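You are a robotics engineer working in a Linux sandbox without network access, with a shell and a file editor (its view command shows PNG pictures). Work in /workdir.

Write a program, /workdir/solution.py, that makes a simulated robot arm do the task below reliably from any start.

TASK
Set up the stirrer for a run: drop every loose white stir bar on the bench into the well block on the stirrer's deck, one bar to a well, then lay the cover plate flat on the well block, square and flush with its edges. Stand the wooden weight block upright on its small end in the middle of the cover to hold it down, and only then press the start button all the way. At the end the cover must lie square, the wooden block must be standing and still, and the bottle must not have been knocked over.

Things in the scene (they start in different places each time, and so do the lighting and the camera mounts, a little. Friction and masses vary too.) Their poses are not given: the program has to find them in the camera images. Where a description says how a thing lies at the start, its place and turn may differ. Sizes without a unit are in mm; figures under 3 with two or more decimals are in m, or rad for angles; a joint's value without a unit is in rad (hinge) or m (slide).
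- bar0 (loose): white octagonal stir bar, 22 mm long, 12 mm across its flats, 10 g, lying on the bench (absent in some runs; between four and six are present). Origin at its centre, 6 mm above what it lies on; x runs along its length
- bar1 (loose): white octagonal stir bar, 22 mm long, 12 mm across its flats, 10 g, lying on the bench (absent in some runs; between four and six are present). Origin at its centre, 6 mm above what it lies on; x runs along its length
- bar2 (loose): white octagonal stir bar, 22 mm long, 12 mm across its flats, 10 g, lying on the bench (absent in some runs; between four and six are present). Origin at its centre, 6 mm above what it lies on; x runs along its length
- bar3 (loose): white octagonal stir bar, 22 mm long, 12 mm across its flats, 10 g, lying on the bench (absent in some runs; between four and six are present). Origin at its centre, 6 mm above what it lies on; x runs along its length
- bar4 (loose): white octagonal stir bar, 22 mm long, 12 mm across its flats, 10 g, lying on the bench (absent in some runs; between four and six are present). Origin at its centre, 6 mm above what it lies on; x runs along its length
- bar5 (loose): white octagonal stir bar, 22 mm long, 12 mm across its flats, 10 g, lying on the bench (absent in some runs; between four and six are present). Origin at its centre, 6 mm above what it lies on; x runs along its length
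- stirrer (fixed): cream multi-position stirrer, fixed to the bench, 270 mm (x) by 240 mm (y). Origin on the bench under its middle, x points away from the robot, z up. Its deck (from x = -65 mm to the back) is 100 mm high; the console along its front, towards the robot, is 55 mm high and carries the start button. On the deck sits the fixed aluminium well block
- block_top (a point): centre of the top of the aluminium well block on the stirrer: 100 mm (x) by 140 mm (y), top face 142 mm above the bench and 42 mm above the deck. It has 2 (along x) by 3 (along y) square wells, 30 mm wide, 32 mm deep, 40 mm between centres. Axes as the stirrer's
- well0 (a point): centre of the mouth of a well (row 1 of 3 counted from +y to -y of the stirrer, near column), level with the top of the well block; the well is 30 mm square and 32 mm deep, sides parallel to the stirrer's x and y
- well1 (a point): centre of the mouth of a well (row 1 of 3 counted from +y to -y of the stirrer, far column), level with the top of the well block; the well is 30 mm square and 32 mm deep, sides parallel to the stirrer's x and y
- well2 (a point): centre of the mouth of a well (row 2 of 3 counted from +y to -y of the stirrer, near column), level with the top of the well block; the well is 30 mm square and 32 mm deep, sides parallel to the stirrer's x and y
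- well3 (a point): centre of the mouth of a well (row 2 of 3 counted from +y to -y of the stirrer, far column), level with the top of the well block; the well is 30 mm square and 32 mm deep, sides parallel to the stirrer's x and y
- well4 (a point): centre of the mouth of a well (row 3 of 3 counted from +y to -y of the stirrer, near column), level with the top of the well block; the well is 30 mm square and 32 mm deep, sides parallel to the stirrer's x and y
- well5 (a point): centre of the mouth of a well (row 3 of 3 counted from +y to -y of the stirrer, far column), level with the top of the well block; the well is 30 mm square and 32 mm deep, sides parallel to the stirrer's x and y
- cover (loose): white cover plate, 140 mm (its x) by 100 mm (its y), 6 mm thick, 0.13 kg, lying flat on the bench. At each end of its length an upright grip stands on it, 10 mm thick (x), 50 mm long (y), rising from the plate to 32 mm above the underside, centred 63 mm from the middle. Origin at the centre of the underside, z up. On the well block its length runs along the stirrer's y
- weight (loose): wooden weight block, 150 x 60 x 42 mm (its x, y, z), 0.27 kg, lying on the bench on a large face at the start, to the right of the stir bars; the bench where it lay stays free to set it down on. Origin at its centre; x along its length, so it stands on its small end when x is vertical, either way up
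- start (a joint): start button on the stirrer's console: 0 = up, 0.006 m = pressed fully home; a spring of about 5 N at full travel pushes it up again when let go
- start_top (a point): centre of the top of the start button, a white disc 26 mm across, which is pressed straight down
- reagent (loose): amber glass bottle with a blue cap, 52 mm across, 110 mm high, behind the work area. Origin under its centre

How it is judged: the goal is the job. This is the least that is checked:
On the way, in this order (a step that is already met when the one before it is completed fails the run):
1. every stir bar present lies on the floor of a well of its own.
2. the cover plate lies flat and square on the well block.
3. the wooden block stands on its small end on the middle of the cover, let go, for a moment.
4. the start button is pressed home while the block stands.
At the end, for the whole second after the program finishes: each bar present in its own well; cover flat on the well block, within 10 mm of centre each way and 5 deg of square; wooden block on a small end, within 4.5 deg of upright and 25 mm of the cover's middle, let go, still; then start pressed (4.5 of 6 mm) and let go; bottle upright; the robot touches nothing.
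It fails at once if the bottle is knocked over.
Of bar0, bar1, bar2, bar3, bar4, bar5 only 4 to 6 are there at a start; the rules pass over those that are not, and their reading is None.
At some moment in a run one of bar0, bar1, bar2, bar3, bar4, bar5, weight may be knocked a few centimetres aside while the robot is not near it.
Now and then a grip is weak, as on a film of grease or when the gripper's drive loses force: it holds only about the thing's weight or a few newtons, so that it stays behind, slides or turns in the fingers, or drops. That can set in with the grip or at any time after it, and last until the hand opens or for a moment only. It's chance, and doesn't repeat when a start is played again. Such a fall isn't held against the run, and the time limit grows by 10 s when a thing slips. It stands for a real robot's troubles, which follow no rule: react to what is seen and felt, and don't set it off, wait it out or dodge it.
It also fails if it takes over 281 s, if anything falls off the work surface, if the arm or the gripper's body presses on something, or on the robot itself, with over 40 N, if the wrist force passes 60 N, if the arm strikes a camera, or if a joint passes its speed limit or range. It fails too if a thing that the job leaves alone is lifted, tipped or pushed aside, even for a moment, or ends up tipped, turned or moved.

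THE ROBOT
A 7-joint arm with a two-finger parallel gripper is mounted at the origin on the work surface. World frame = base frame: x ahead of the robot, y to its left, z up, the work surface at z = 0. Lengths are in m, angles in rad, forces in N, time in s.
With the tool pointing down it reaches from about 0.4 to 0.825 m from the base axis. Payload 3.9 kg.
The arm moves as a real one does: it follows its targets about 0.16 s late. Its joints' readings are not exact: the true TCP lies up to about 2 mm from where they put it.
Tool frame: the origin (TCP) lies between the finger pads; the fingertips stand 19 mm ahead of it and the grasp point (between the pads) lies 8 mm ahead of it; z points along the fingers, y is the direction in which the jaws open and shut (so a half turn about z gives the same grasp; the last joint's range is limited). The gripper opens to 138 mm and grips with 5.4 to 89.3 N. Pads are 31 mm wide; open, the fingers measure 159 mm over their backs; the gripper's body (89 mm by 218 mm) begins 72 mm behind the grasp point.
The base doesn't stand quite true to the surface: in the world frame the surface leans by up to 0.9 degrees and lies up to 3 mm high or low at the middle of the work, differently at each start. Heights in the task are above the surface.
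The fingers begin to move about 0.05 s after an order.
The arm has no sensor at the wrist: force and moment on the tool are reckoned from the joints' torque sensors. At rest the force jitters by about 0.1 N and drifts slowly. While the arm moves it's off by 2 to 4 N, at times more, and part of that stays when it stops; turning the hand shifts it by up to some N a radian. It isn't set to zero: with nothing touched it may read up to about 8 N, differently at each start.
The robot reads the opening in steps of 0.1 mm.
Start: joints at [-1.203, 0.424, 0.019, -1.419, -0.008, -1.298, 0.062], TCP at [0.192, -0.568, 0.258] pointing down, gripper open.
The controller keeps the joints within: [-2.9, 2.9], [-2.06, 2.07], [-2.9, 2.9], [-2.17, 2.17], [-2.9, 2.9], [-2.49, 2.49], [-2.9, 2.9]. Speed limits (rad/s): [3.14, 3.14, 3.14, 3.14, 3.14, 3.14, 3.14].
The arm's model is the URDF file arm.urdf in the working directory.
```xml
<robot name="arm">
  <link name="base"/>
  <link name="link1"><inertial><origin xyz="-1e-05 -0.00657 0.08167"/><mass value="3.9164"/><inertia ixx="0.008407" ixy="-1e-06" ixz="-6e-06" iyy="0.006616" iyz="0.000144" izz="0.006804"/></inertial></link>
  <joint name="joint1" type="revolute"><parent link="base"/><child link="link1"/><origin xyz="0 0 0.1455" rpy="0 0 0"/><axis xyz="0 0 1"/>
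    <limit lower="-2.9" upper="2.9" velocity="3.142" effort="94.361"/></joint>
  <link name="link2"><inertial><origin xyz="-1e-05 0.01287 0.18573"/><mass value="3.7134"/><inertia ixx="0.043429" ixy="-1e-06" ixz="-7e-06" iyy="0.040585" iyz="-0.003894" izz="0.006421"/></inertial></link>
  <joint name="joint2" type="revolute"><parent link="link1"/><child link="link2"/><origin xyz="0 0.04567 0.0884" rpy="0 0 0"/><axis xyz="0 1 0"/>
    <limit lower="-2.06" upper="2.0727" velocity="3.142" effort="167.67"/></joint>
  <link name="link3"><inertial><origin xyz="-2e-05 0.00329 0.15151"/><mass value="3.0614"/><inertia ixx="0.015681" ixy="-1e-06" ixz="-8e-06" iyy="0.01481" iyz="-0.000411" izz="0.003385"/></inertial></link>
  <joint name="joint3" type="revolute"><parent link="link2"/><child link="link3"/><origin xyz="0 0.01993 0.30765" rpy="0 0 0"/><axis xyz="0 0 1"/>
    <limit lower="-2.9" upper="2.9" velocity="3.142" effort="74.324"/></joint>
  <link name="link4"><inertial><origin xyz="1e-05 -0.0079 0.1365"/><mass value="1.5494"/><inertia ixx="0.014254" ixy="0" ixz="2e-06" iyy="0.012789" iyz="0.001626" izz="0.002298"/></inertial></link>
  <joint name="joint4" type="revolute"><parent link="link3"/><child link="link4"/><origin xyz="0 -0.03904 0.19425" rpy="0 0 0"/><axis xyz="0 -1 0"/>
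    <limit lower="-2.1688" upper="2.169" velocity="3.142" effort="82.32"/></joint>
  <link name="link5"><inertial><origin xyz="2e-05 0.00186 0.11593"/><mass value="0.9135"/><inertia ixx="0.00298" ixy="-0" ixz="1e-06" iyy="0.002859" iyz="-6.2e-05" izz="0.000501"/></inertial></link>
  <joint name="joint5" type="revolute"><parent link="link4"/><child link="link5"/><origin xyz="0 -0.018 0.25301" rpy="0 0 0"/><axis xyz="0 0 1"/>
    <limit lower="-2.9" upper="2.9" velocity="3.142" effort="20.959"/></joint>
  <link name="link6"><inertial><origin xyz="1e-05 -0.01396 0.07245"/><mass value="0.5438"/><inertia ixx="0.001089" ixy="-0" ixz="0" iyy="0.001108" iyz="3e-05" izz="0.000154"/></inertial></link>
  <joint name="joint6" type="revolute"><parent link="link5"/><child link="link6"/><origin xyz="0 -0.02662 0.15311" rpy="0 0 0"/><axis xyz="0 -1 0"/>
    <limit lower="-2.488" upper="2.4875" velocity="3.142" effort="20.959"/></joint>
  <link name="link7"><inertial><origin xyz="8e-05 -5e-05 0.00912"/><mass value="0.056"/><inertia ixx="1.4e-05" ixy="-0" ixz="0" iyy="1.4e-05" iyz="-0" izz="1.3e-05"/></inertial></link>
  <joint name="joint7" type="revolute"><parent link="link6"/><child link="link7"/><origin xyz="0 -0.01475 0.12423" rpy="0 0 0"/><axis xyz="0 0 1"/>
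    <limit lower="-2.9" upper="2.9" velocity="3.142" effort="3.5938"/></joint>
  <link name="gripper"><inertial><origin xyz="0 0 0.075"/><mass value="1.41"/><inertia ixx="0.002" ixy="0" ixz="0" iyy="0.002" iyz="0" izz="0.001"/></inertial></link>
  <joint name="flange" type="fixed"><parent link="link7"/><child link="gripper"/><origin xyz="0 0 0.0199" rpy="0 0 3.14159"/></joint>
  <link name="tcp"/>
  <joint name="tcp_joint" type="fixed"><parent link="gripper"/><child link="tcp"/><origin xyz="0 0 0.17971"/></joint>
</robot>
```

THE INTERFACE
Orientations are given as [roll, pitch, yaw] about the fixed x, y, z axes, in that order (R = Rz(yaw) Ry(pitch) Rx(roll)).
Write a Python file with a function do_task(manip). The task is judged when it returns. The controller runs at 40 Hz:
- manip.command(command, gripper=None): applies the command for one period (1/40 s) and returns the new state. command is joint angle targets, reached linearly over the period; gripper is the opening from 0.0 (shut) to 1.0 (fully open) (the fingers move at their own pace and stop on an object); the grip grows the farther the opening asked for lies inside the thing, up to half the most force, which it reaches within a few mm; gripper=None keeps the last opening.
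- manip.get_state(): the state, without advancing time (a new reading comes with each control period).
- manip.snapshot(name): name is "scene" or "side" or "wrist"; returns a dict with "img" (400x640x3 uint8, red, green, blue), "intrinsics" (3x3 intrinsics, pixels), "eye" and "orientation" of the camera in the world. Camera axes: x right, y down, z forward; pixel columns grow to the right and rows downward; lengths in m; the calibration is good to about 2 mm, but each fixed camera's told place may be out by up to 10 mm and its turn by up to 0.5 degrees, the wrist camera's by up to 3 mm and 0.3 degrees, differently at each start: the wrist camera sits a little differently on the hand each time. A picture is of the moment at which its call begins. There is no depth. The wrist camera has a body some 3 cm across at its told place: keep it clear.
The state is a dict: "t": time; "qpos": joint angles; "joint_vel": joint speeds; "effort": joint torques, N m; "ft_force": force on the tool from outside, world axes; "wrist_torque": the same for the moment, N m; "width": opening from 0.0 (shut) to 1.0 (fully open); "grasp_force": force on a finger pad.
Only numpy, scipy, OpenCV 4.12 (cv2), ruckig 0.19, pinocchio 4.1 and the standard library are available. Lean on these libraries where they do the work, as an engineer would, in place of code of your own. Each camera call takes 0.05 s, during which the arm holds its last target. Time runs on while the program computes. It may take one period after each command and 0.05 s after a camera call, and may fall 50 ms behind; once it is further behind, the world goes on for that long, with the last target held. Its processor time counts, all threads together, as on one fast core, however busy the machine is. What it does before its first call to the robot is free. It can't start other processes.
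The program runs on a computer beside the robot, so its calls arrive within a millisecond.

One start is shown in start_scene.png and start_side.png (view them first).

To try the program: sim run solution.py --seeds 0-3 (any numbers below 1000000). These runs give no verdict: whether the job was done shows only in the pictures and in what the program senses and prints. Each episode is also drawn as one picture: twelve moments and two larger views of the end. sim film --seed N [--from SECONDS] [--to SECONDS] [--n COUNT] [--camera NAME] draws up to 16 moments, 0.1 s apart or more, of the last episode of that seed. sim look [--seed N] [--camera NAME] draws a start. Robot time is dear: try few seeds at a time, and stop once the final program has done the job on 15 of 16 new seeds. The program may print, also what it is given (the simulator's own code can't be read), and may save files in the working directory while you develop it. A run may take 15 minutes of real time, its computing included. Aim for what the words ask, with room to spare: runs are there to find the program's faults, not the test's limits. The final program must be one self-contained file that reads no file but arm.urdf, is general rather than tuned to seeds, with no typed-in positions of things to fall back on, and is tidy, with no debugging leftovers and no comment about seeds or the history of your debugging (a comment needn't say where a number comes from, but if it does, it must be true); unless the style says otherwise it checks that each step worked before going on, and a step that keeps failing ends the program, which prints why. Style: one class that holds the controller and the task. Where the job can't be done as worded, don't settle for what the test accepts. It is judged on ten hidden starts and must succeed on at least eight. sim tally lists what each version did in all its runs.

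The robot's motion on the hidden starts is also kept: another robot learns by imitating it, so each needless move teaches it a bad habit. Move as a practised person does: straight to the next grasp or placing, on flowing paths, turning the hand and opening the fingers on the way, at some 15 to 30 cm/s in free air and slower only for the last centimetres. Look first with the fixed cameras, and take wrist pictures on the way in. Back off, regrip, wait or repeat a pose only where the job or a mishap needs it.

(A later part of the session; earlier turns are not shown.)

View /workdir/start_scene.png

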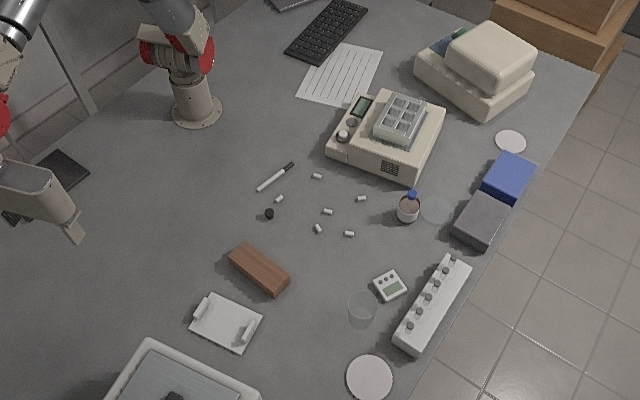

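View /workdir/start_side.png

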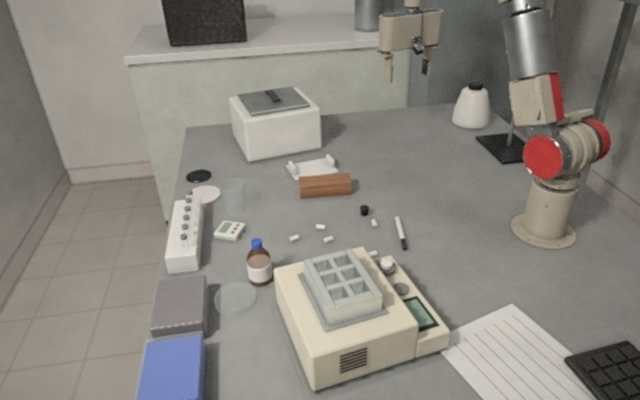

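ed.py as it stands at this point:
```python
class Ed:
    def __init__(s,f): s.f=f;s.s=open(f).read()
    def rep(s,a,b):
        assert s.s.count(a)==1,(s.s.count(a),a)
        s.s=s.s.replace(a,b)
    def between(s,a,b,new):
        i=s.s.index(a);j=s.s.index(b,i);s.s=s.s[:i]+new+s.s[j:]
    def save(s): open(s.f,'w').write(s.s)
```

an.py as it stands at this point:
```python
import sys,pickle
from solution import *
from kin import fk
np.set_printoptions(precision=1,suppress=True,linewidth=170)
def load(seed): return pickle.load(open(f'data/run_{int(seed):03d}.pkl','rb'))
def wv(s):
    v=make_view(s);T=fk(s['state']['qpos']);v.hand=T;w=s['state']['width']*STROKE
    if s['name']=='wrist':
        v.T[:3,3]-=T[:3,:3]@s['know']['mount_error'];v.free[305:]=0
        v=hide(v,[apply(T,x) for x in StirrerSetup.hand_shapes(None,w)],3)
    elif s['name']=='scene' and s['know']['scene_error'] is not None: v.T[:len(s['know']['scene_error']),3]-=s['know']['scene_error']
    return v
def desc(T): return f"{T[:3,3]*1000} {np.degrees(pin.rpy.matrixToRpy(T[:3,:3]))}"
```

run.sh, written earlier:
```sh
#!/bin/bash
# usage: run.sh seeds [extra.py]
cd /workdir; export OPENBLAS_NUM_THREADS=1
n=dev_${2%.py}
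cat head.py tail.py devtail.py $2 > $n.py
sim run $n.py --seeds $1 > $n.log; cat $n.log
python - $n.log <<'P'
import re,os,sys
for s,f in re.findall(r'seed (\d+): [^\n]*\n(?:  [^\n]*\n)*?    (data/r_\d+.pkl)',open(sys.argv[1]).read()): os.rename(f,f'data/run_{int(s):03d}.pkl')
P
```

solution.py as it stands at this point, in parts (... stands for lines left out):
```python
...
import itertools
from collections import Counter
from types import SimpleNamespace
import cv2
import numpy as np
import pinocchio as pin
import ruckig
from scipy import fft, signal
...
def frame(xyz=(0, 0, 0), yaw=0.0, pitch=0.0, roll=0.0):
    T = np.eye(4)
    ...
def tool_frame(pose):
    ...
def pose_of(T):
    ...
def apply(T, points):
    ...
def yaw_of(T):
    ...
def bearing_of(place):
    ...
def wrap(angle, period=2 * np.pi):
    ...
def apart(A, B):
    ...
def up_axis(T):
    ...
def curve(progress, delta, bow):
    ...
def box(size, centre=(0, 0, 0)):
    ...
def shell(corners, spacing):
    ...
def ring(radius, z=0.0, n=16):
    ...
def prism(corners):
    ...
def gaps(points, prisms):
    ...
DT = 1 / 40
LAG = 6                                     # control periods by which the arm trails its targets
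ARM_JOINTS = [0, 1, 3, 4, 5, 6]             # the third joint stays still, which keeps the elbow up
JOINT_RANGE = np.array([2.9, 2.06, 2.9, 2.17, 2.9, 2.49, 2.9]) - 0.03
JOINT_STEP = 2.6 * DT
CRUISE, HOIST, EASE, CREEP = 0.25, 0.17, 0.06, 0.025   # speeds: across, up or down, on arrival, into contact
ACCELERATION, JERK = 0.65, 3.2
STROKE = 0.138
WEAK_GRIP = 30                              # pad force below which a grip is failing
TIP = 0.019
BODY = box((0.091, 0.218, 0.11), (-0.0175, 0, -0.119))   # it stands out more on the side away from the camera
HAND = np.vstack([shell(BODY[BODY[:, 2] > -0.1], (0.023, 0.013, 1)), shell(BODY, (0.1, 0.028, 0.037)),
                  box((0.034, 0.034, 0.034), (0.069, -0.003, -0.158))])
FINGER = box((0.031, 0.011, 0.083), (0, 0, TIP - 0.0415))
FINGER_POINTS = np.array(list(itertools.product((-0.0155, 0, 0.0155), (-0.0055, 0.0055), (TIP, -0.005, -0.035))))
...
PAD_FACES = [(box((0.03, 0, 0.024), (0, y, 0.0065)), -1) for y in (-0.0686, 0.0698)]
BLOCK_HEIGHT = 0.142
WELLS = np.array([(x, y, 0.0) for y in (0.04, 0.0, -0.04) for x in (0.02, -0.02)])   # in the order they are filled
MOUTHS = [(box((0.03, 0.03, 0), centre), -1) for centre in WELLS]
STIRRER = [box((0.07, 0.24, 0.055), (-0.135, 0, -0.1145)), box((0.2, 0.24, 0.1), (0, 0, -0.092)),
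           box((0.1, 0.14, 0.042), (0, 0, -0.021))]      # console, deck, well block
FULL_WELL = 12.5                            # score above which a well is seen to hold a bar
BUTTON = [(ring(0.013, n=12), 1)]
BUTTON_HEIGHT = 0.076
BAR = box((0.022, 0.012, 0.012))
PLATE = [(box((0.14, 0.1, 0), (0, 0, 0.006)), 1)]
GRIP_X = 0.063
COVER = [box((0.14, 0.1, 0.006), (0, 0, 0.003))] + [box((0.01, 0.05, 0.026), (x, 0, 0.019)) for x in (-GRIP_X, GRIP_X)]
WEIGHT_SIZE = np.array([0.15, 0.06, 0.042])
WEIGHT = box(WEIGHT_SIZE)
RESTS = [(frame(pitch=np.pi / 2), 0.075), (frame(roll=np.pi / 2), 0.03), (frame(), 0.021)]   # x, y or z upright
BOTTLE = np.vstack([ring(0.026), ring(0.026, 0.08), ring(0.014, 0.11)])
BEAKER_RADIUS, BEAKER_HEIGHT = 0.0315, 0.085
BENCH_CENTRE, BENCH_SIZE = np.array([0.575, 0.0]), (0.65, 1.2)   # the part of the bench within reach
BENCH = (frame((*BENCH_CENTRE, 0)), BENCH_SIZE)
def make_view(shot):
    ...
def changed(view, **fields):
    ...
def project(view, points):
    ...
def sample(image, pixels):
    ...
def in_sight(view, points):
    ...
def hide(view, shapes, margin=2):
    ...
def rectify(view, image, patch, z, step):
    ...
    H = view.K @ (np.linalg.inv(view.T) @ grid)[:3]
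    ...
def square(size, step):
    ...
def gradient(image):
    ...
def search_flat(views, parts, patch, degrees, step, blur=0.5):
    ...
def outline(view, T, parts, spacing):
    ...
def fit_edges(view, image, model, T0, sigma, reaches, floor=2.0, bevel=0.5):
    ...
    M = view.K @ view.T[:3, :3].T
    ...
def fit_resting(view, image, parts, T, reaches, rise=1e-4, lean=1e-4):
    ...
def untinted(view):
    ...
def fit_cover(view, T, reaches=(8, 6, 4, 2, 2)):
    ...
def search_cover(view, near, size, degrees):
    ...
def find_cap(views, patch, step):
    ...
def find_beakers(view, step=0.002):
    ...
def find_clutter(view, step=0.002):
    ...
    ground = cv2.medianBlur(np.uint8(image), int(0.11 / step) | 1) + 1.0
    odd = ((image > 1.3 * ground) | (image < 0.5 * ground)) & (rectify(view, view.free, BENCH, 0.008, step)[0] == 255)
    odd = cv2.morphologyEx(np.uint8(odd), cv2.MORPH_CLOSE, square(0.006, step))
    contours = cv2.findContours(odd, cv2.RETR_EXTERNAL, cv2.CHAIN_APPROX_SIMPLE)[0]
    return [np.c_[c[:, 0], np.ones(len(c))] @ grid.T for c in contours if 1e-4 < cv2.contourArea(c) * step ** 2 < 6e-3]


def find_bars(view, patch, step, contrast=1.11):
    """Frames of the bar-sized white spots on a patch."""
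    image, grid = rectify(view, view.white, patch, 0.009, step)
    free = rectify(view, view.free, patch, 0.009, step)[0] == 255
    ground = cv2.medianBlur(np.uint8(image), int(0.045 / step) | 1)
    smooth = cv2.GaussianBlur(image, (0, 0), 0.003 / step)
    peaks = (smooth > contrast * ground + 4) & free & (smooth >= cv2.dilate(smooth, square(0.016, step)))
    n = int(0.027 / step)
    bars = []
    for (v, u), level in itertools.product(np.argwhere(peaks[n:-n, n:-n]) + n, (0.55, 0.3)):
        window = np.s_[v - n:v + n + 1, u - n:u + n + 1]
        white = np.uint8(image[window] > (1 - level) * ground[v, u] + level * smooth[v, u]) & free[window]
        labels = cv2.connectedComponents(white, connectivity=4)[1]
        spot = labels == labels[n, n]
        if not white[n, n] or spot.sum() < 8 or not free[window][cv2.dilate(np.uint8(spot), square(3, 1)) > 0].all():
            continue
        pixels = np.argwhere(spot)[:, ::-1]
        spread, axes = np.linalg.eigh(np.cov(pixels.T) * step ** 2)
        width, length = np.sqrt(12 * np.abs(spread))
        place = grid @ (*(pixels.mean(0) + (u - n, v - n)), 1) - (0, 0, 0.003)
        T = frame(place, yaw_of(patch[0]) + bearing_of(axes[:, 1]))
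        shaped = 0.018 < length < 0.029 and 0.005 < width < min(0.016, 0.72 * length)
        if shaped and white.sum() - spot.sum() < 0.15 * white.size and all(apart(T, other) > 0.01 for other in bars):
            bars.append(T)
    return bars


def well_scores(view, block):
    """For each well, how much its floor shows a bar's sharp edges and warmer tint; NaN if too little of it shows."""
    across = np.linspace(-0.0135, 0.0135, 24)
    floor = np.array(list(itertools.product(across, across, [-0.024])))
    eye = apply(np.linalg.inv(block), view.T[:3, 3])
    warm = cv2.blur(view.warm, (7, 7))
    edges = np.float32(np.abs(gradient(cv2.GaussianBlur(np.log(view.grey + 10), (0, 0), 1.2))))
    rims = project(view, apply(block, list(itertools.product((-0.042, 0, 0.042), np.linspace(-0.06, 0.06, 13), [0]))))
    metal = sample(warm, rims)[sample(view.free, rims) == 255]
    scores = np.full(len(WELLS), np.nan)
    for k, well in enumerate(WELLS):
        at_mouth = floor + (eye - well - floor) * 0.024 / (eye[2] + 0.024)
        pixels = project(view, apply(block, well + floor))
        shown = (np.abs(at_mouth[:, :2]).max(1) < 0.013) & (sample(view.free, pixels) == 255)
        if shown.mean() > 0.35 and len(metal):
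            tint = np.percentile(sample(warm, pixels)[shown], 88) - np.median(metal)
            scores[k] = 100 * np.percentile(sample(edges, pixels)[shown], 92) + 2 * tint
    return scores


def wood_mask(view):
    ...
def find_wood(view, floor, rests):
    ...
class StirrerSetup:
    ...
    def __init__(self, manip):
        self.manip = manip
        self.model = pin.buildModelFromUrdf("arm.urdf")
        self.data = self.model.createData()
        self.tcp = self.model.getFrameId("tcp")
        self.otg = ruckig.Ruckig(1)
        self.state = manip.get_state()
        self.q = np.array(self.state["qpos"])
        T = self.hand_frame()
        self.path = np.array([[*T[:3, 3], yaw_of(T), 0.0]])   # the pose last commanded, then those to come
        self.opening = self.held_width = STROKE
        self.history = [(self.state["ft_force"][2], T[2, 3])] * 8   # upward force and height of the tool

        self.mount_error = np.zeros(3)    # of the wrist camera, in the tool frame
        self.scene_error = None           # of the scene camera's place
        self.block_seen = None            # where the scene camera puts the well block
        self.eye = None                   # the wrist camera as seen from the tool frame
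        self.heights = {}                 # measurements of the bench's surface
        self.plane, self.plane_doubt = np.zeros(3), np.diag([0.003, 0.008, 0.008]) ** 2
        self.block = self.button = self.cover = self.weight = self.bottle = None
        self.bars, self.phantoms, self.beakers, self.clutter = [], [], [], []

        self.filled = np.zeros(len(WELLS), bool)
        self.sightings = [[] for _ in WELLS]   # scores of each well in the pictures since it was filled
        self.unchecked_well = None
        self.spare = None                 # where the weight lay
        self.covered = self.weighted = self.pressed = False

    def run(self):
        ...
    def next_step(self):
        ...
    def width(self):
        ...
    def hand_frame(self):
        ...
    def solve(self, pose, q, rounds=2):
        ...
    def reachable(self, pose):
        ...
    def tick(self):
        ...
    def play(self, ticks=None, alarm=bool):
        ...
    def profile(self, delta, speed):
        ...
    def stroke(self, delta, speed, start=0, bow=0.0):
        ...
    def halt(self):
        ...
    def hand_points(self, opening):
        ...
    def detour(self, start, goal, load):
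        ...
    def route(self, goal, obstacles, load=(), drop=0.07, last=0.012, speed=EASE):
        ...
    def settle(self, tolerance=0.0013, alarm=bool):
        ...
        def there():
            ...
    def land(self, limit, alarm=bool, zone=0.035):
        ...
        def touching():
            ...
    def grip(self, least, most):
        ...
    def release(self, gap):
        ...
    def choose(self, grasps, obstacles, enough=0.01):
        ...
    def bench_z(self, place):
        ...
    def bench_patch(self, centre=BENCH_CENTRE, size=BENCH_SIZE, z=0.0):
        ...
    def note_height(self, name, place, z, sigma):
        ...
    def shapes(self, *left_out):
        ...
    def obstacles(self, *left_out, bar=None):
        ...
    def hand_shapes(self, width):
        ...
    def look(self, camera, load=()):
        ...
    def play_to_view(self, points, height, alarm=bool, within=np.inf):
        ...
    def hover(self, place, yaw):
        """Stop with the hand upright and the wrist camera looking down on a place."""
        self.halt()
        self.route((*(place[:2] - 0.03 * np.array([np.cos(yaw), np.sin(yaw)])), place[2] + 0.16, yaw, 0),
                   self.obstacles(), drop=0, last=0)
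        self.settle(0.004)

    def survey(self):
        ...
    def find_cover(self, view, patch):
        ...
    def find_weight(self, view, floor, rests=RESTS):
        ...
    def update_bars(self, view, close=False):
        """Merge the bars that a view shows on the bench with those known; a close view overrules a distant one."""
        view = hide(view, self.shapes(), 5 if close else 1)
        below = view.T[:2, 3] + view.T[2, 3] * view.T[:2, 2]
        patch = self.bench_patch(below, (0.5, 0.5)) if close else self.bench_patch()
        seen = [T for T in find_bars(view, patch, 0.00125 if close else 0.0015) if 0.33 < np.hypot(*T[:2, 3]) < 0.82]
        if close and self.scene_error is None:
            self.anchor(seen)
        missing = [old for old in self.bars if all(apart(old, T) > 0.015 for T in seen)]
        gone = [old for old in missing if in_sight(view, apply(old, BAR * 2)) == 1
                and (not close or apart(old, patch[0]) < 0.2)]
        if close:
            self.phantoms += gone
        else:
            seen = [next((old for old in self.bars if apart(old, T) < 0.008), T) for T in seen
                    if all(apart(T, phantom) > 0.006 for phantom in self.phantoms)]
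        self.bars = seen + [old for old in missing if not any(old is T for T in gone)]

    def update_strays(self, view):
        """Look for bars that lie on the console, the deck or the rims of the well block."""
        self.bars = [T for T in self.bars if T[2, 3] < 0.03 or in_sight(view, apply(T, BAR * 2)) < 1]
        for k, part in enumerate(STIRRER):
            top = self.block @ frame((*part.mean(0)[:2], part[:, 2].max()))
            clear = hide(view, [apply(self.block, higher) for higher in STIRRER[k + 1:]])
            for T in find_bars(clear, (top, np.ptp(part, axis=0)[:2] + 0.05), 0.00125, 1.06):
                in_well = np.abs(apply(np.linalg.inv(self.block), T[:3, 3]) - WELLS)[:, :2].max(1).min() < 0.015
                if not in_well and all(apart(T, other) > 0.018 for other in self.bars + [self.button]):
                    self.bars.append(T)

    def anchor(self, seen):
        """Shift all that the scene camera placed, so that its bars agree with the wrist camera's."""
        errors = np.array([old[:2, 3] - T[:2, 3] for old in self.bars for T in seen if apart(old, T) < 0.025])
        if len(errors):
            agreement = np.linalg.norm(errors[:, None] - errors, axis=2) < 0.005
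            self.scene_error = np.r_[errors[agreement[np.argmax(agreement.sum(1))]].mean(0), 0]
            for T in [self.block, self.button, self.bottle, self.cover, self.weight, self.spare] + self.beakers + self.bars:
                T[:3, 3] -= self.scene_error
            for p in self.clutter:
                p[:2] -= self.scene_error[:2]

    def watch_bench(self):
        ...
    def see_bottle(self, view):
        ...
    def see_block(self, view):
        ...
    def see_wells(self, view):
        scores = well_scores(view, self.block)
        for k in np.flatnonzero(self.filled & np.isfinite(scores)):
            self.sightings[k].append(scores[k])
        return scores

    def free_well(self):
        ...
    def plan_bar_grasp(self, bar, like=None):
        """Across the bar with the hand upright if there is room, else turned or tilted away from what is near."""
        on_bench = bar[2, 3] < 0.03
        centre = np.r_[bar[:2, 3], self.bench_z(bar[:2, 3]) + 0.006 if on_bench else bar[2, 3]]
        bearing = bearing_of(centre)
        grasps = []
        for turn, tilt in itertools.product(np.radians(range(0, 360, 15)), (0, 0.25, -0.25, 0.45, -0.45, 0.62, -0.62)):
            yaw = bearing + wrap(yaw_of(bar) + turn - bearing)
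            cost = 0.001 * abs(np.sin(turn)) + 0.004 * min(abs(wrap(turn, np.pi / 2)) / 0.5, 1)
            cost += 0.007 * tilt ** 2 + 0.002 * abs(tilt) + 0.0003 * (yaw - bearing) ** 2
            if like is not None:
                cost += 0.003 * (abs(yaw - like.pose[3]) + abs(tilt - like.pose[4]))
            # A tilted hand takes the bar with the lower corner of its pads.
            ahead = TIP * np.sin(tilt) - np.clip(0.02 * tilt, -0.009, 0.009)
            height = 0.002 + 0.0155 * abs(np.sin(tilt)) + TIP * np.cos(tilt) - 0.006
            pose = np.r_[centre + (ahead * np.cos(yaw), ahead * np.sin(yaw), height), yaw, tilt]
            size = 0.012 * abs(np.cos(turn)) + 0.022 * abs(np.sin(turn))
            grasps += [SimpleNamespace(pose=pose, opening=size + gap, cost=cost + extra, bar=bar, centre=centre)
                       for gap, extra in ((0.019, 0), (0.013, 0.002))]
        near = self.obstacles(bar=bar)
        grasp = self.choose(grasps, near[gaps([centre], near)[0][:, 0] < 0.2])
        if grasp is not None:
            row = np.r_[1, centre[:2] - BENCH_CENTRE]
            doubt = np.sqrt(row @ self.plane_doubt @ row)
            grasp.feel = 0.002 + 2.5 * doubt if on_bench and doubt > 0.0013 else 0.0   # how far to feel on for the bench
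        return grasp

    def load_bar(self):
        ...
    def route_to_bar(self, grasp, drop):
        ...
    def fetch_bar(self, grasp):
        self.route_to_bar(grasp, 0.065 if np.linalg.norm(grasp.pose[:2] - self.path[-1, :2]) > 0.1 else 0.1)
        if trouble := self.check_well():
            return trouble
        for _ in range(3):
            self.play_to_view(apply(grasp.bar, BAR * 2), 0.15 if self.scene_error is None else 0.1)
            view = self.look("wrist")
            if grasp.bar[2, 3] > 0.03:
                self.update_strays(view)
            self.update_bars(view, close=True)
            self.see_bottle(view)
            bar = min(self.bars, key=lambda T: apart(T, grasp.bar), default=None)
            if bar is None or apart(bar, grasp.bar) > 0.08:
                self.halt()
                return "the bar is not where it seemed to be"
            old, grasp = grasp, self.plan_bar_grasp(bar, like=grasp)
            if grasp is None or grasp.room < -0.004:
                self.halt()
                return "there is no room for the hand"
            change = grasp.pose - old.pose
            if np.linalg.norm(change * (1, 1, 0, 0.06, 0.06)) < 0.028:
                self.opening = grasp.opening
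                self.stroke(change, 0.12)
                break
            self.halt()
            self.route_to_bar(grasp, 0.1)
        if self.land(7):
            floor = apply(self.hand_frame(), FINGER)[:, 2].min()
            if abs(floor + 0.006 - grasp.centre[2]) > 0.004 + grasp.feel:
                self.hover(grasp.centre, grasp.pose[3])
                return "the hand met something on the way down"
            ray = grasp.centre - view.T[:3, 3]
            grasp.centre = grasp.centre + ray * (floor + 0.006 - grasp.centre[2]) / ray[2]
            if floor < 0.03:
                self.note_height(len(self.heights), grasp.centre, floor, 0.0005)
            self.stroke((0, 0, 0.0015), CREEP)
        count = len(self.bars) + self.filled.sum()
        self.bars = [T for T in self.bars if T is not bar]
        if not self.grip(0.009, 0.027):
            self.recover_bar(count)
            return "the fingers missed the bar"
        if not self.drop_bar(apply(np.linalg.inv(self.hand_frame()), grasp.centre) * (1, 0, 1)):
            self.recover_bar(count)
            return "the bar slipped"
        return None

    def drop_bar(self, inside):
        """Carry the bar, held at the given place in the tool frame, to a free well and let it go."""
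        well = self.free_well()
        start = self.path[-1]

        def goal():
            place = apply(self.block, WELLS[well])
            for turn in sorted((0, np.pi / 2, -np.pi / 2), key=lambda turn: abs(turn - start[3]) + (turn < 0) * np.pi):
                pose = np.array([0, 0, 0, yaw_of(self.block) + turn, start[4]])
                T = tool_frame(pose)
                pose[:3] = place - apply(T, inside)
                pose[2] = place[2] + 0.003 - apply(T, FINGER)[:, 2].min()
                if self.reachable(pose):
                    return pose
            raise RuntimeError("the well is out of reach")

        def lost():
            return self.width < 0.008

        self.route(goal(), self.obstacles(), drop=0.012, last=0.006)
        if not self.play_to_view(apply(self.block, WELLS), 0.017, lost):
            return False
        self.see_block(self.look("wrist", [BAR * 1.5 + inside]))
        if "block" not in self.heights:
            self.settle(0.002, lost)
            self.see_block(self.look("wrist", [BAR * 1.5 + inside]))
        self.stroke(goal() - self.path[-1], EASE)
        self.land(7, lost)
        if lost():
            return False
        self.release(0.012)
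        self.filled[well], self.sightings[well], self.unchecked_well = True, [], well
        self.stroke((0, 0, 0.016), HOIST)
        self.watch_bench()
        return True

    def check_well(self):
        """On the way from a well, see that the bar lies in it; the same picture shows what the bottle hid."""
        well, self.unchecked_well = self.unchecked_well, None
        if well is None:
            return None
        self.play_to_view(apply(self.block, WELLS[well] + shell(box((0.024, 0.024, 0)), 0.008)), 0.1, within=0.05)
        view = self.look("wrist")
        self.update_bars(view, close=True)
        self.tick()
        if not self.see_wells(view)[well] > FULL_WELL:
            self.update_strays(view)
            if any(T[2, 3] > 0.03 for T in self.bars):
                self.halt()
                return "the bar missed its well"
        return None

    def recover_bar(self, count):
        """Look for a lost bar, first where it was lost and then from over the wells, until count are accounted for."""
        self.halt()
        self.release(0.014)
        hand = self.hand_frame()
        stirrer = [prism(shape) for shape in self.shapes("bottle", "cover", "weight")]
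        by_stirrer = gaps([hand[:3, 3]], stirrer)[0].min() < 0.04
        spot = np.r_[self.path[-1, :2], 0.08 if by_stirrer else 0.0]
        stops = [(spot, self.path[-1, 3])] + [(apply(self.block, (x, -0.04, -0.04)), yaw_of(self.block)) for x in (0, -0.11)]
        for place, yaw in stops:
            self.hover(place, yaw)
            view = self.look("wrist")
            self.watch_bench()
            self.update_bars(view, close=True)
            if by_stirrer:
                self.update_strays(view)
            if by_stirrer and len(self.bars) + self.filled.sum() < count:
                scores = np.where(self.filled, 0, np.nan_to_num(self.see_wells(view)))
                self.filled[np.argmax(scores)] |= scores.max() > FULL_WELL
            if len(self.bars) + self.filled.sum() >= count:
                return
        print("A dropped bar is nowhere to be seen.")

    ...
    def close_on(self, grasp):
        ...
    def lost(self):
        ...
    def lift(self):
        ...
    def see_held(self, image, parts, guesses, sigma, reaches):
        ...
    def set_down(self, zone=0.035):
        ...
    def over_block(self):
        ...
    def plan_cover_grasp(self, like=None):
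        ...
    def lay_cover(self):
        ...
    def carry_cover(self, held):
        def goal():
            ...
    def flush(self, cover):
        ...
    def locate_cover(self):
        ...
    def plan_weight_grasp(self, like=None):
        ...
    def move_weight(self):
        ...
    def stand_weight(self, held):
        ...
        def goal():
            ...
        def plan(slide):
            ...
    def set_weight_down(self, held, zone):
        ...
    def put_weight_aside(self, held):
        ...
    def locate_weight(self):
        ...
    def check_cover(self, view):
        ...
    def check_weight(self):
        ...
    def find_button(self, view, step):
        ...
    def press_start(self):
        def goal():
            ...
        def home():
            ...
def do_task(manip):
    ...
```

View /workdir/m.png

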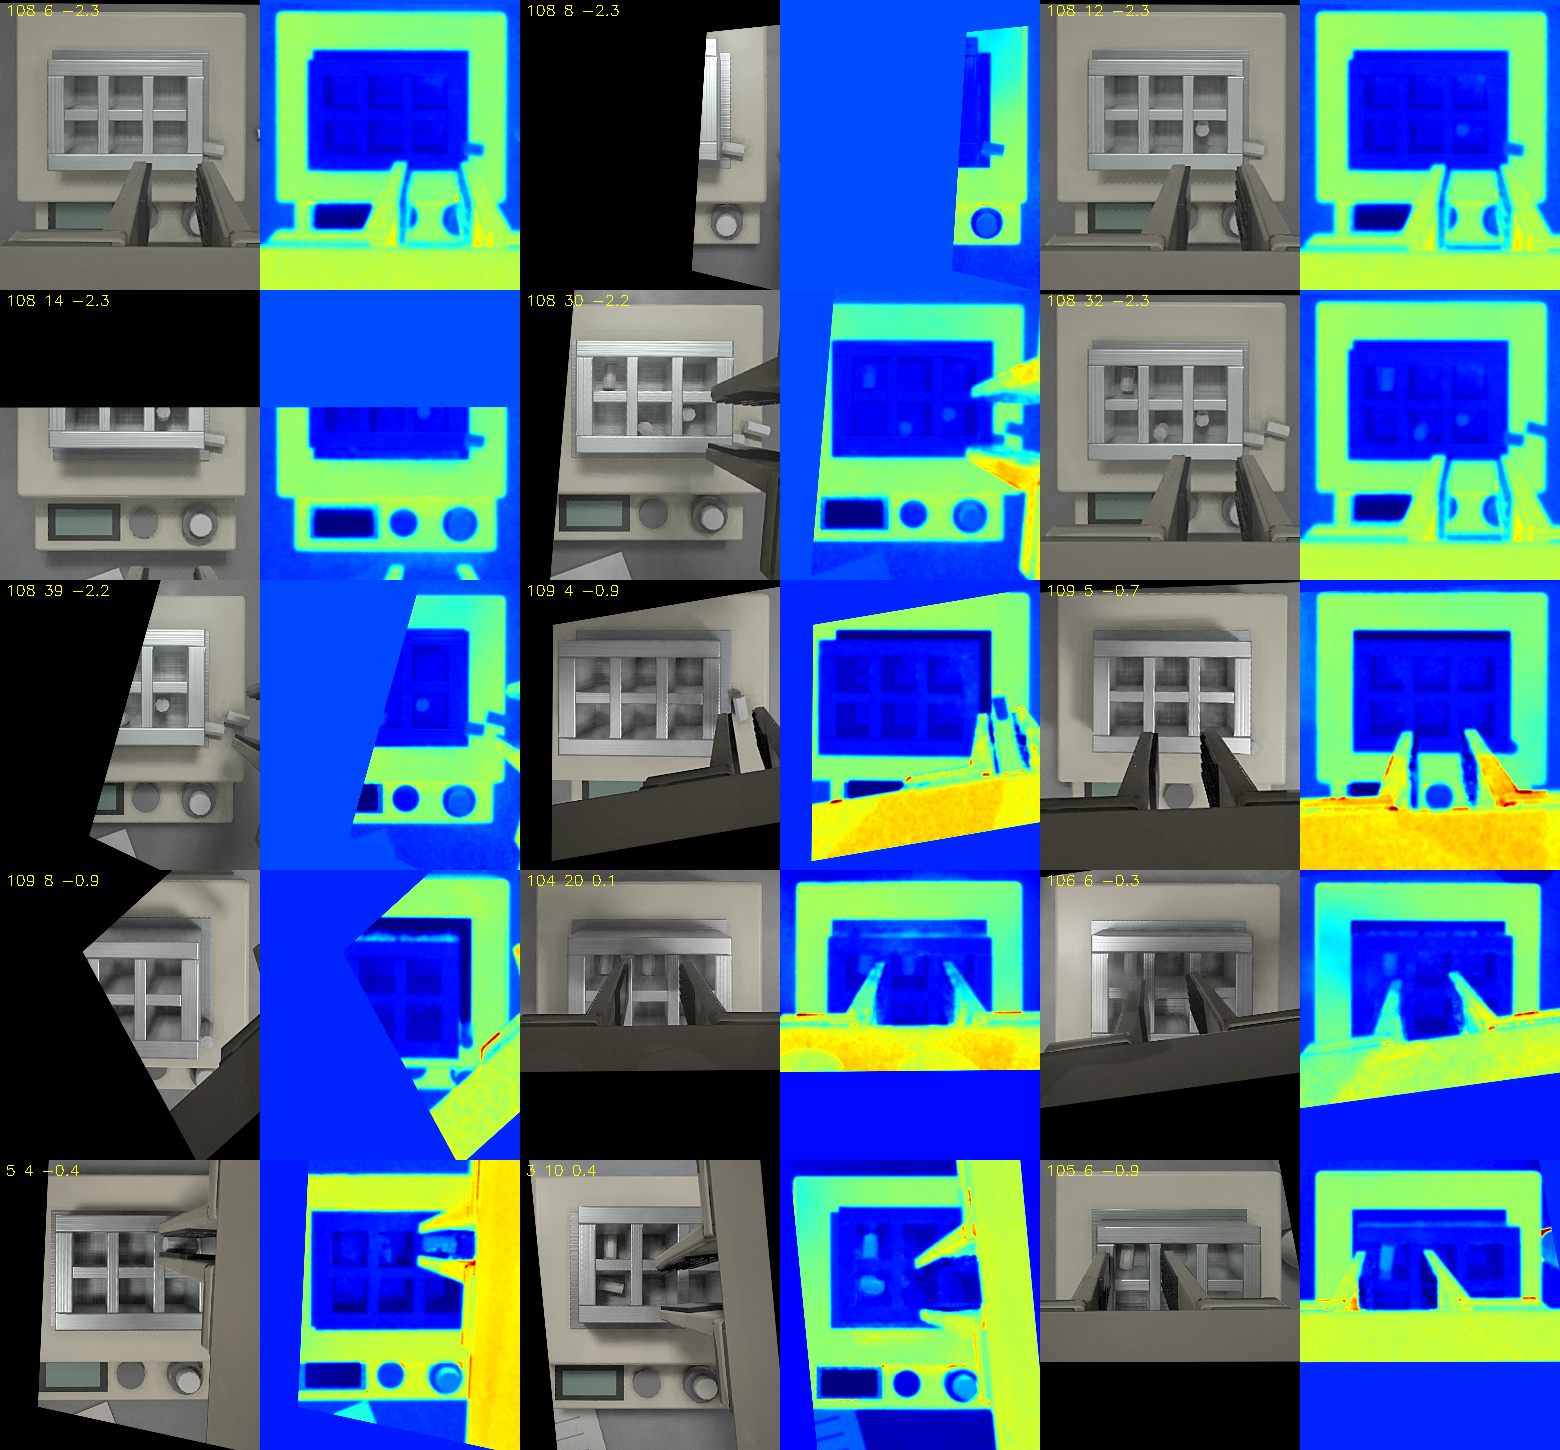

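```bash
cd /workdir && python - <<'E'
from ed import Ed
e=Ed('head.py')
e.rep('''def find_bars(view, patch, step, contrast=1.11):
    """Frames of the bar-sized white spots on a patch."""''','''def find_bars(view, patch, step, on_end):
    """Frames of the bar-sized white spots on a patch, with those of bars that stand on end if asked for."""''')
e.rep("smooth > contrast * ground","smooth > 1.11 * ground")
e.between("        T = frame(place, yaw_of(patch[0]) + bearing_of(axes","    return bars",'''        lies = 0.018 < length < 0.029 and 0.005 < width < min(0.016, 0.72 * length)
        stands = on_end and 0.009 < width < 0.016 and length < 0.018
        T = frame(place, yaw_of(patch[0]) + bearing_of(axes[:, 1]), 1.5 * stands)
        alone = white.sum() - spot.sum() < 0.15 * white.size
        if (lies or stands) and alone and all(apart(T, other) > 0.01 for other in bars):
            bars.append(T)
''')
e.rep('''def well_scores(view, block):''','''def tint_map(view, block):
    """How much warmer in colour each pixel is than the metal of the well block; NaN if none of that shows."""
    warm = cv2.blur(view.warm, (5, 5))
    rims = project(view, apply(block, list(itertools.product((-0.042, 0, 0.042), np.linspace(-0.06, 0.06, 13), [0]))))
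    metal = sample(warm, rims)[sample(view.free, rims) == 255]
    return warm - np.float32(np.median(metal) if len(metal) else np.nan)


def find_strays(view, block, step=0.001):
    """Frames of bars on the stirrer, told by their tint, which lies between the metal's and the cream paint's."""
    tint = tint_map(view, block)
    tinted = np.uint8((tint > 1.8) & (tint < 7))
    bars = []
    for k, part in enumerate(STIRRER):
        top = (block @ frame((*part.mean(0)[:2], part[:, 2].max())), np.ptp(part, axis=0)[:2])
        clear = hide(view, [apply(block, higher) for higher in STIRRER[k + 1:]], 1)
        spots, grid = rectify(view, tinted & clear.free, top, 0.007, step)
        spots = cv2.morphologyEx(spots, cv2.MORPH_OPEN, cv2.getStructuringElement(cv2.MORPH_ELLIPSE, (7, 7)))
        for contour in cv2.findContours(spots, cv2.RETR_EXTERNAL, cv2.CHAIN_APPROX_SIMPLE)[0]:
            (u, v), (a, b), angle = cv2.minAreaRect(contour)
            width, length = step * min(a, b), step * max(a, b)
            T = frame(grid @ (u, v, 1), yaw_of(block) + np.radians(angle + 90 * (b > a)), 1.5 * (length < 0.014))
            in_well = np.abs(apply(np.linalg.inv(block), T[:3, 3]) - WELLS)[:, :2].max(1).min() < 0.017
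            if 0.007 < width < 0.017 and length < 0.028 and not in_well and in_sight(view, apply(T, BAR * 1.2)) == 1:
                bars.append(T)
    return bars


def well_scores(view, block):''')
e.between("    warm = cv2.blur(view.warm, (7, 7))","    edges = np.float32","    tint = tint_map(view, block)\n")
e.between("    rims = project(view, apply(block, list(itertools.product((-0.042, 0, 0.042), np.linspace(-0.06, 0.06, 13), [0]))))\n    metal = sample(warm, rims)[sample(view.free, rims) == 255]\n    scores","    scores = np.full","")
e.between("        if shown.mean() > 0.35 and len(metal)","    return scores",'''        if shown.mean() > 0.35:
            scores[k] = np.percentile(100 * sample(edges, pixels)[shown], 92) + np.percentile(2 * sample(tint, pixels)[shown], 88)
''')
e.save()
e=Ed('tail.py')
e.rep("find_bars(view, patch, 0.00125 if close else 0.0015) if 0.33 < np.hypot(*T[:2, 3]) < 0.82]","find_bars(view, patch, 0.00125 if close else 0.0015, close and self.dropped)\n                if 0.33 < np.hypot(*T[:2, 3]) < 0.82]")
e.rep("        self.covered = self.weighted","        self.dropped = self.covered = self.weighted")
e.rep("""        gone = [old for old in missing if in_sight(view, apply(old, BAR * 2)) == 1
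""","""        gone = [old for old in missing if old[2, 3] < 0.03 and in_sight(view, apply(old, BAR * 2)) == 1
""")
e.between("        self.bars = [T for T in self.bars if T[2, 3] < 0.03 or in_sight","    def anchor",'''        seen = [T for T in find_strays(view, self.block) if apart(T, self.button) > 0.022]
        self.bars = seen + [old for old in self.bars if all(apart(old, T) > 0.015 for T in seen)
                            and (old[2, 3] < 0.03 or in_sight(view, apply(old, BAR * 2)) < 1)]

''')
e.rep('''        for turn, tilt in itertools.product(np.radians(range(0, 360, 15)), (0, 0.25, -0.25, 0.45, -0.45, 0.62, -0.62)):
''','''        stances = [(tilt, 0) for tilt in (0, 0.25, -0.25, 0.45, -0.45, 0.62, -0.62)]
        stances += [(0, 0.012), (0, -0.012)] * (not on_bench)   # beside the well block, with the edge of the pads
        for turn, (tilt, shift) in itertools.product(np.radians(range(0, 360, 15)), stances):
''')
e.rep("0.002 * abs(tilt) + 0.0003","0.002 * abs(tilt) + 0.1 * abs(shift) + 0.0003")
e.rep("ahead = TIP * np.sin(tilt) - np.clip","ahead = shift + TIP * np.sin(tilt) - np.clip")
e.rep("grasp.centre) * (1, 0, 1)):","grasp.centre) * (1, 0, 1), up_axis(bar) == 0):")
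e.rep("def drop_bar(self, inside):","def drop_bar(self, inside, on_end):")
e.rep('''        start = self.path[-1]

        def goal():
            place = apply(self.block, WELLS[well])''','''        start = self.path[-1]
        tilt = start[4] - np.copysign(0.7, start[4]) * on_end   # a bar taken on end is leant over, to fall flat

        def goal():
            place = apply(self.block, WELLS[well])''')
e.rep("yaw_of(self.block) + turn, start[4]])","yaw_of(self.block) + turn, tilt])")
e.between("        self.halt()\n        self.release(0.014)","            if len(self.bars) + self.filled.sum() >= count:",'''        self.dropped = True
        hand = self.hand_frame()
        self.halt()
        self.release(0.014)
        stops = [(apply(self.block, (x, y, -0.03)), yaw_of(self.block)) for x, y in ((-0.02, -0.08), (-0.09, 0), (0.03, 0.07))]
        below = (np.r_[hand[:2, 3], 0], self.path[-1, 3])
        stops.insert(int(apart(hand, self.block) < 0.17), below)
        for place, yaw in stops:
            self.hover(place, yaw)
            view = self.look("wrist")
            self.watch_bench()
            self.update_bars(view, close=True)
            self.see_block(view)
            self.update_strays(view)
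            scores = np.where(self.filled, 0, np.nan_to_num(self.see_wells(view)))
            if len(self.bars) + self.filled.sum() < count and scores.max() > FULL_WELL:
                self.filled[np.argmax(scores)] = True
''')
e.save()
E
cat head.py tail.py > solution.py; export OPENBLAS_NUM_THREADS=1; cat > b21.py <<'E'
from an import *
n=0
for sd in sys.argv[1:]:
    r=load(sd);K=r['shots'][-1]['know'];B=K['block']
    for i,s in enumerate(r['shots']):
        if s['name']=='wrist' and s['who'] in('check_well','recover_bar','fetch_bar'):
            n+=s['who']=='check_well'
            S=[T for T in find_strays(wv(s),B) if apart(T,K['button'])>.022]
            if S: print(sd,i,s['who'],[desc(np.linalg.inv(B)@T) for T in S])
print(n)
E
python b21.py 3 4 5 100 101 102 103 104 105 106 107 108 109
```

```text
3 6 check_well ['[-95. 112. -35.] [ 0.  0. 90.]']
5 10 check_well ['[ 95.5 113.5 -35. ] [-0.  85.9 90. ]']
5 14 check_well ['[ 43.4 -46.    7. ] [-0.   0.  94.4]']
100 7 fetch_bar ['[ 46.8 -76.8 -35. ] [ -0.   85.9 135. ]']
101 18 check_well ['[20.5 21.   7. ] [  -0.   -0. -180.]']
102 10 check_well ['[ 95.5 115.  -35. ] [-0.  85.9 90. ]']
103 6 check_well ['[ 54.  74. -35.] [ -0.  -0. 135.]']
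103 14 check_well ['[ 54.5 -72.5 -35. ] [ 0.  85.9 45. ]']
106 15 check_well ['[ 35.5  89.  -35. ] [ -0.   0. 180.]']
106 19 check_well ['[ 19.  88. -35.] [ -0.   0. 180.]', '[ -5.   88.5 -35. ] [ -0.   0. 180.]']
106 23 check_well ['[ 29.5  95.5 -35. ] [-0.  85.9 45. ]']
108 4 recover_bar ['[-119.   -14.1  -80. ] [ 0.  85.9 71.6]']
108 8 fetch_bar ['[-39.5 -82.5 -35. ] [ 0.  0. 90.]', '[ -94.5 -115.5  -35. ] [   0.    85.9 -180. ]']
108 10 recover_bar ['[-165.    37.5  -80. ] [ 0.  85.9 90. ]']
108 12 recover_bar ['[-39.5 -84.5 -35. ] [ 0.  0. 90.]']
108 14 recover_bar ['[-41.5 -85.  -35. ] [ 0.  0. 90.]']
108 16 fetch_bar ['[-41. -84. -35.] [ 0.  0. 90.]']
108 26 recover_bar ['[-94.  114.5 -35. ] [   0.    85.9 -180. ]']
108 28 fetch_bar ['[-39.  -82.5 -35. ] [ 0.  0. 90.]']
108 32 recover_bar ['[-39.5 -85.  -35. ] [ 0.  0. 90.]']
109 14 recover_bar ['[-165.7   -9.2  -80. ] [ -0.   85.9 135. ]']
109 19 recover_bar ['[-91.  113.5 -35. ] [ 0. -0. -0.]']
57
```

```bash
cd /workdir && export OPENBLAS_NUM_THREADS=1; cat > b21.py <<'E'
from an import *
ims=[]
for sd in sys.argv[1:]:
    r=load(sd);K=r['shots'][-1]['know'];B=K['block']
    for i,s in enumerate(r['shots']):
        if s['name']=='wrist' and s['who'] in('check_well','recover_bar','fetch_bar','drop_bar'):
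            v=wv(s)
            for T in [T for T in find_strays(v,B) if apart(T,K['button'])>.022]:
                F=frame(T[:3,3]);inn=project(v,apply(F,ring(.003)));out=project(v,apply(F,ring(.017)))
                e=np.abs(gradient(cv2.GaussianBlur(np.log(v.grey+10),(0,0),1.))).astype(np.float32)
                T2,sh=fit_resting(v,v.grey,[(BAR*(1,1,.4),0)],T,(4,3,2))
                txt='%s %d %.2f %.0f %.2f'%(sd,i,np.median(sample(v.white,inn))/np.median(sample(v.white,out)),100*np.percentile(sample(e,project(v,apply(F,shell(box((.018,.018,0)),.001)))),85),sh)
                im=rectify(v,s['img'][:,:,::-1].copy(),(F,(.06,.06)),0,.0003)[0][::-1].copy();cv2.putText(im,txt,(3,15),0,.45,(0,0,255));ims.append(im)
ims+=[ims[0]*0]*(-len(ims)%8)
cv2.imwrite('m.png',np.vstack([np.hstack(ims[i:i+8]) for i in range(0,len(ims),8)]))
E
python b21.py 3 4 5 100 101 102 103 104 105 106 107 108 109
```

View /workdir/m.png

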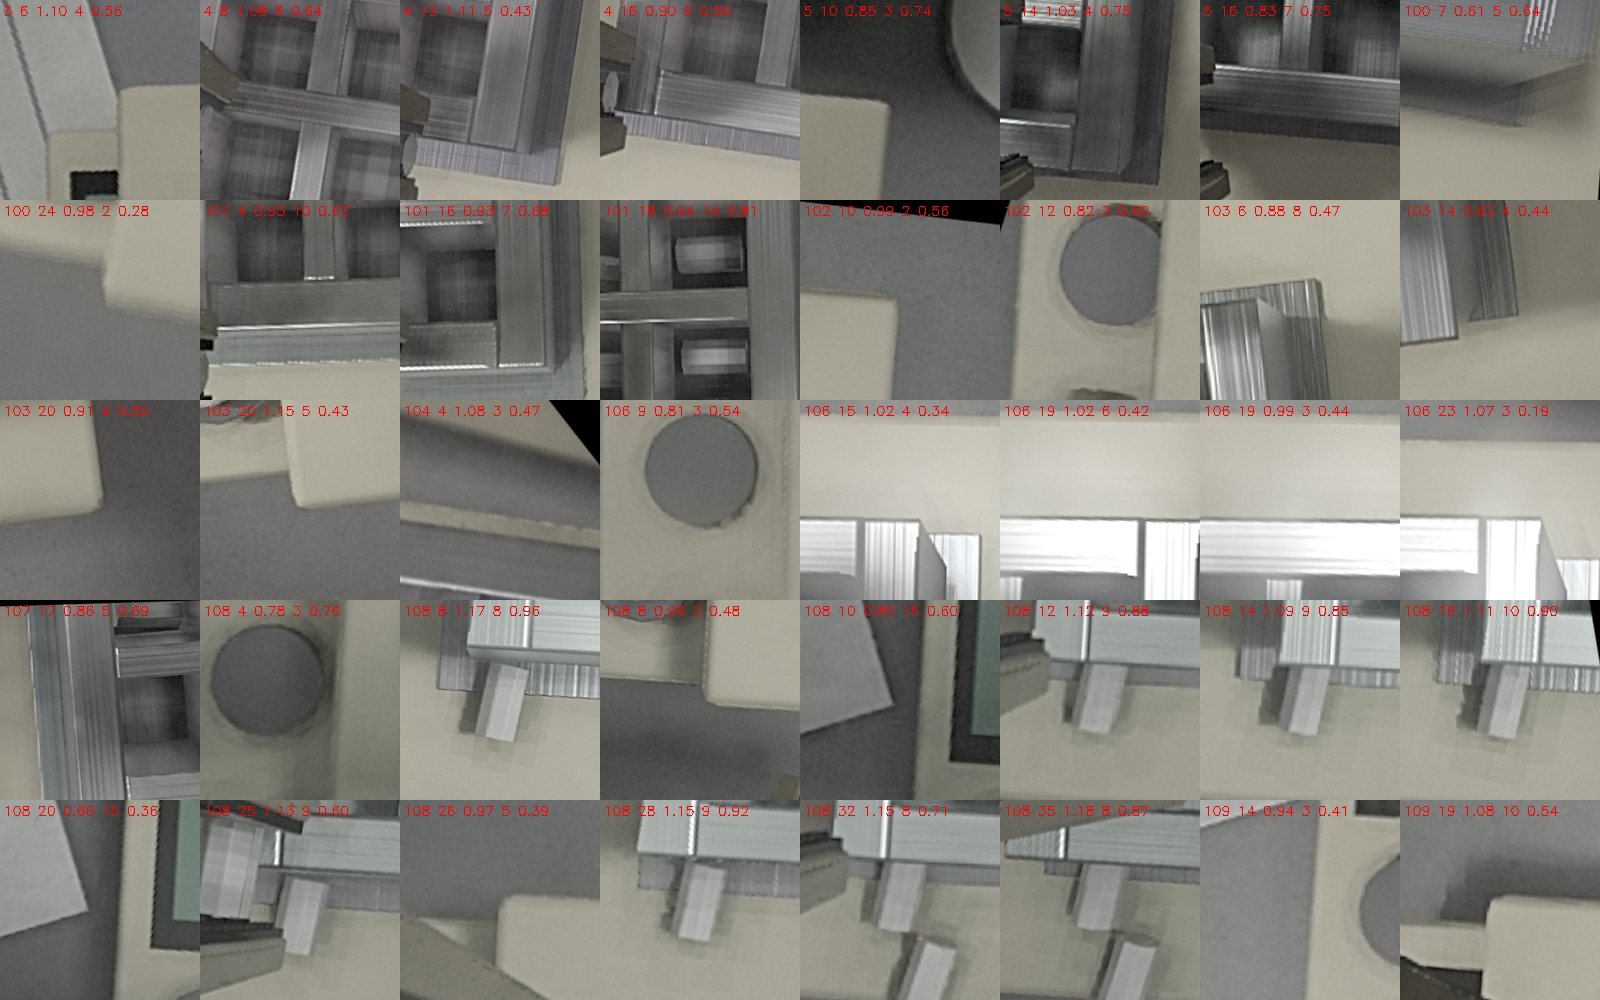

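```bash
cd /workdir && python - <<'E'
from ed import Ed
e=Ed('head.py')
e.rep("np.ptp(part, axis=0)[:2])\n","np.ptp(part, axis=0)[:2] - 0.01)\n")
e.between("            if 0.007 < width < 0.017 and length < 0.028","    return bars",'''            if not (0.007 < width < 0.017 and length < 0.028) or in_well or in_sight(view, apply(T, BAR * 1.2)) < 1:
                continue
            inner, outer = (np.median(sample(view.white, project(view, T[:3, 3] + ring(r)))) for r in (0.003, 0.017))
            T, share = fit_resting(view, view.grey, [(BAR * (1, 1, 0.4 if up_axis(T) else 1), 0)], T, (4, 3, 2))
            if inner > 1.05 * outer and share > 0.6:
                bars.append(T)
''')
e.save()
e=Ed('tail.py')
e.rep("        if not self.see_wells(view)[well] > FULL_WELL:","        if not self.see_wells(view)[well] > FULL_WELL:")
e.save()
E
cat head.py tail.py > solution.py; export OPENBLAS_NUM_THREADS=1; cat > b22.py <<'E'
from an import *
for sd in sys.argv[1:]:
    r=load(sd);K=r['shots'][-1]['know'];B=K['block']
    for i,s in enumerate(r['shots']):
        if s['name']=='wrist' and s['who'] in('check_well','recover_bar','fetch_bar','drop_bar'):
            S=[T for T in find_strays(wv(s),B) if apart(T,K['button'])>.022]
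            if S: print(sd,i,s['who'],[desc(np.linalg.inv(B)@T) for T in S])
E
python b22.py 3 4 5 100 101 102 103 104 105 106 107 108 109
(cat inj.txt; cat <<'E'
HOOK = Inject([('drop_bar', lambda j, p: p[1] > -0.125, 6, 0.004),
               ('drop_bar', lambda j, p: j.filled.sum() >= 2 and p[1] > -0.145, 6, 0.004),
               ('drop_bar', lambda j, p: j.filled.sum() >= 3 and p[2] > -0.02, 6, 0.004)])
E
) > ia.py
./run.sh 108-110 ia.py | grep -v "DBG\|^     \["
```

```text
108 8 fetch_bar ['[-39.  -83.2 -35. ] [ 0.  0. 81.]']
108 12 recover_bar ['[-39.9 -83.1 -35. ] [ 0.   0.  79.8]']
108 14 recover_bar ['[-40.3 -84.1 -35. ] [ 0.   0.  80.8]']
108 16 fetch_bar ['[-40.1 -83.7 -35. ] [ 0.   0.  80.3]']
108 28 fetch_bar ['[-39.5 -83.1 -35. ] [ 0.   0.  81.3]']
108 32 recover_bar ['[-39.4 -83.4 -35. ] [ 0.   0.  86.5]', '[ -30.5 -108.6  -35. ] [ 0.   0.  76.2]']
108 35 drop_bar ['[-40.8 -83.2 -35. ] [ 0.   0.  80.5]', '[ -30.9 -108.3  -35. ] [ 0.   0.  76.1]']
108 39 fetch_bar ['[ -29.6 -109.1  -35. ] [ 0.  0. 75.]']
seed 108: ran (55.18 s, 0.51 s of it while the program computed)
  peaks (forces smoothed over 0.04 s; joint_speed as a share of its limit): {'wrist_N': 18.96, 'joint_speed': 0.49}
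  printed:
    INJECT drop_bar 5.7
    8.0 s, load_bar: the bar slipped
    INJECT drop_bar 25.4
    27.1 s, load_bar: the bar slipped
    INJECT drop_bar 38.2
    39.5 s, load_bar: the bar slipped
    42.6 s, load_bar: the hand met something on the way down
    45.3 s, load_bar: the hand met something on the way down
    48.1 s, load_bar: the hand met something on the way down
    50.9 s, load_bar: the hand met something on the way down
    53.7 s, load_bar: the hand met something on the way down
    Traceback (most recent call last):
      File "/workdir/dev_ia.py", line 1426, in do_task
        job.run()
        ~~~~~~~^^
      File "/workdir/dev_ia.py", line 496, in run
        raise RuntimeError(f"{step.__name__} keeps failing: {trouble}")
    RuntimeError: load_bar keeps failing: the hand met something on the way down
    
    plane [0.0023 0.0103 0.0032] 3 filled 3 [11.4, 8.2, 11.3, 0.0, 0.0, 0.0]
    weak [] slow [(8.2, 'watch_bench', 1135), (14.2, 'watch_bench', 101), (20.4, 'watch_bench', 100), (27.2, 'watch_bench', 224), (33.3, 'watch_bench', 147), (39.6, 'watch_bench', 80)]
    data/r_1799223085232097544.pkl
seed 109: ran (40.84 s, 0.74 s of it while the program computed)
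  peaks (forces smoothed over 0.04 s; joint_speed as a share of its limit): {'wrist_N': 19.85, 'joint_speed': 0.52}
  printed:
    INJECT drop_bar 5.9
    11.4 s, load_bar: the bar slipped
    INJECT drop_bar 22.1
    A dropped bar is nowhere to be seen.
    29.9 s, load_bar: the bar slipped
    Traceback (most recent call last):
      File "/workdir/dev_ia.py", line 1426, in do_task
        job.run()
        ~~~~~~~^^
      File "/workdir/dev_ia.py", line 491, in run
        trouble = step()
      File "/workdir/dev_ia.py", line 1161, in lay_cover
        raise RuntimeError(f"only {self.filled.sum()} bars were found")
    RuntimeError: only 3 bars were found
    
    plane [ 0.0008  0.0011 -0.0122] 3 filled 3 [1.5, 10.6, 9.1, 0.0, 0.0, 0.0]
    weak [] slow [(7.6, 'watch_bench', 287), (8.9, 'watch_bench', 261), (10.2, 'watch_bench', 76), (11.4, 'watch_bench', 70), (17.3, 'watch_bench', 64), (24.5, 'watch_bench', 76), (26.6, 'watch_bench', 171), (28.6, 'watch_bench', 183), (29.9, 'watch_bench', 79), (35.2, 'drop_bar', 87), (36.5, 'watch_bench', 462)]
    data/r_1799223067701869891.pkl
seed 110: ran (41.68 s, 1.05 s of it while the program computed)
  peaks (forces smoothed over 0.04 s; joint_speed as a share of its limit): {'wrist_N': 11.53, 'joint_speed': 0.39}
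  printed:
    INJECT drop_bar 6.4
    9.3 s, load_bar: the bar slipped
    20.8 s, load_bar: the bar slipped
    INJECT drop_bar 24.4
    A dropped bar is nowhere to be seen.
    30.2 s, load_bar: the bar slipped
    Traceback (most recent call last):
      File "/workdir/dev_ia.py", line 1426, in do_task
        job.run()
        ~~~~~~~^^
      File "/workdir/dev_ia.py", line 491, in run
        trouble = step()
      File "/workdir/dev_ia.py", line 1161, in lay_cover
        raise RuntimeError(f"only {self.filled.sum()} bars were found")
    RuntimeError: only 3 bars were found
    
    plane [0.0001 0.0008 0.0035] 2 filled 3 [8.2, 7.1, 0.0, 0.0, 1.1, 0.0]
    weak [(19.2, 11, 33)] slow [(8.1, 'watch_bench', 64), (9.4, 'watch_bench', 87), (15.6, 'watch_bench', 128), (20.9, 'watch_bench', 95), (26.2, 'watch_bench', 496), (27.5, 'watch_bench', 92), (28.8, 'watch_bench', 128), (30.2, 'watch_bench', 72), (35.1, 'drop_bar', 121), (36.9, 'watch_bench', 452)]
    data/r_1799223067896583702.pkl
seed 108 drawn, picture: /workdir/pics/film_50_108.png
seed 109 drawn, picture: /workdir/pics/film_50_109.png
seed 110 drawn, picture: /workdir/pics/film_50_110.png
3 run
```

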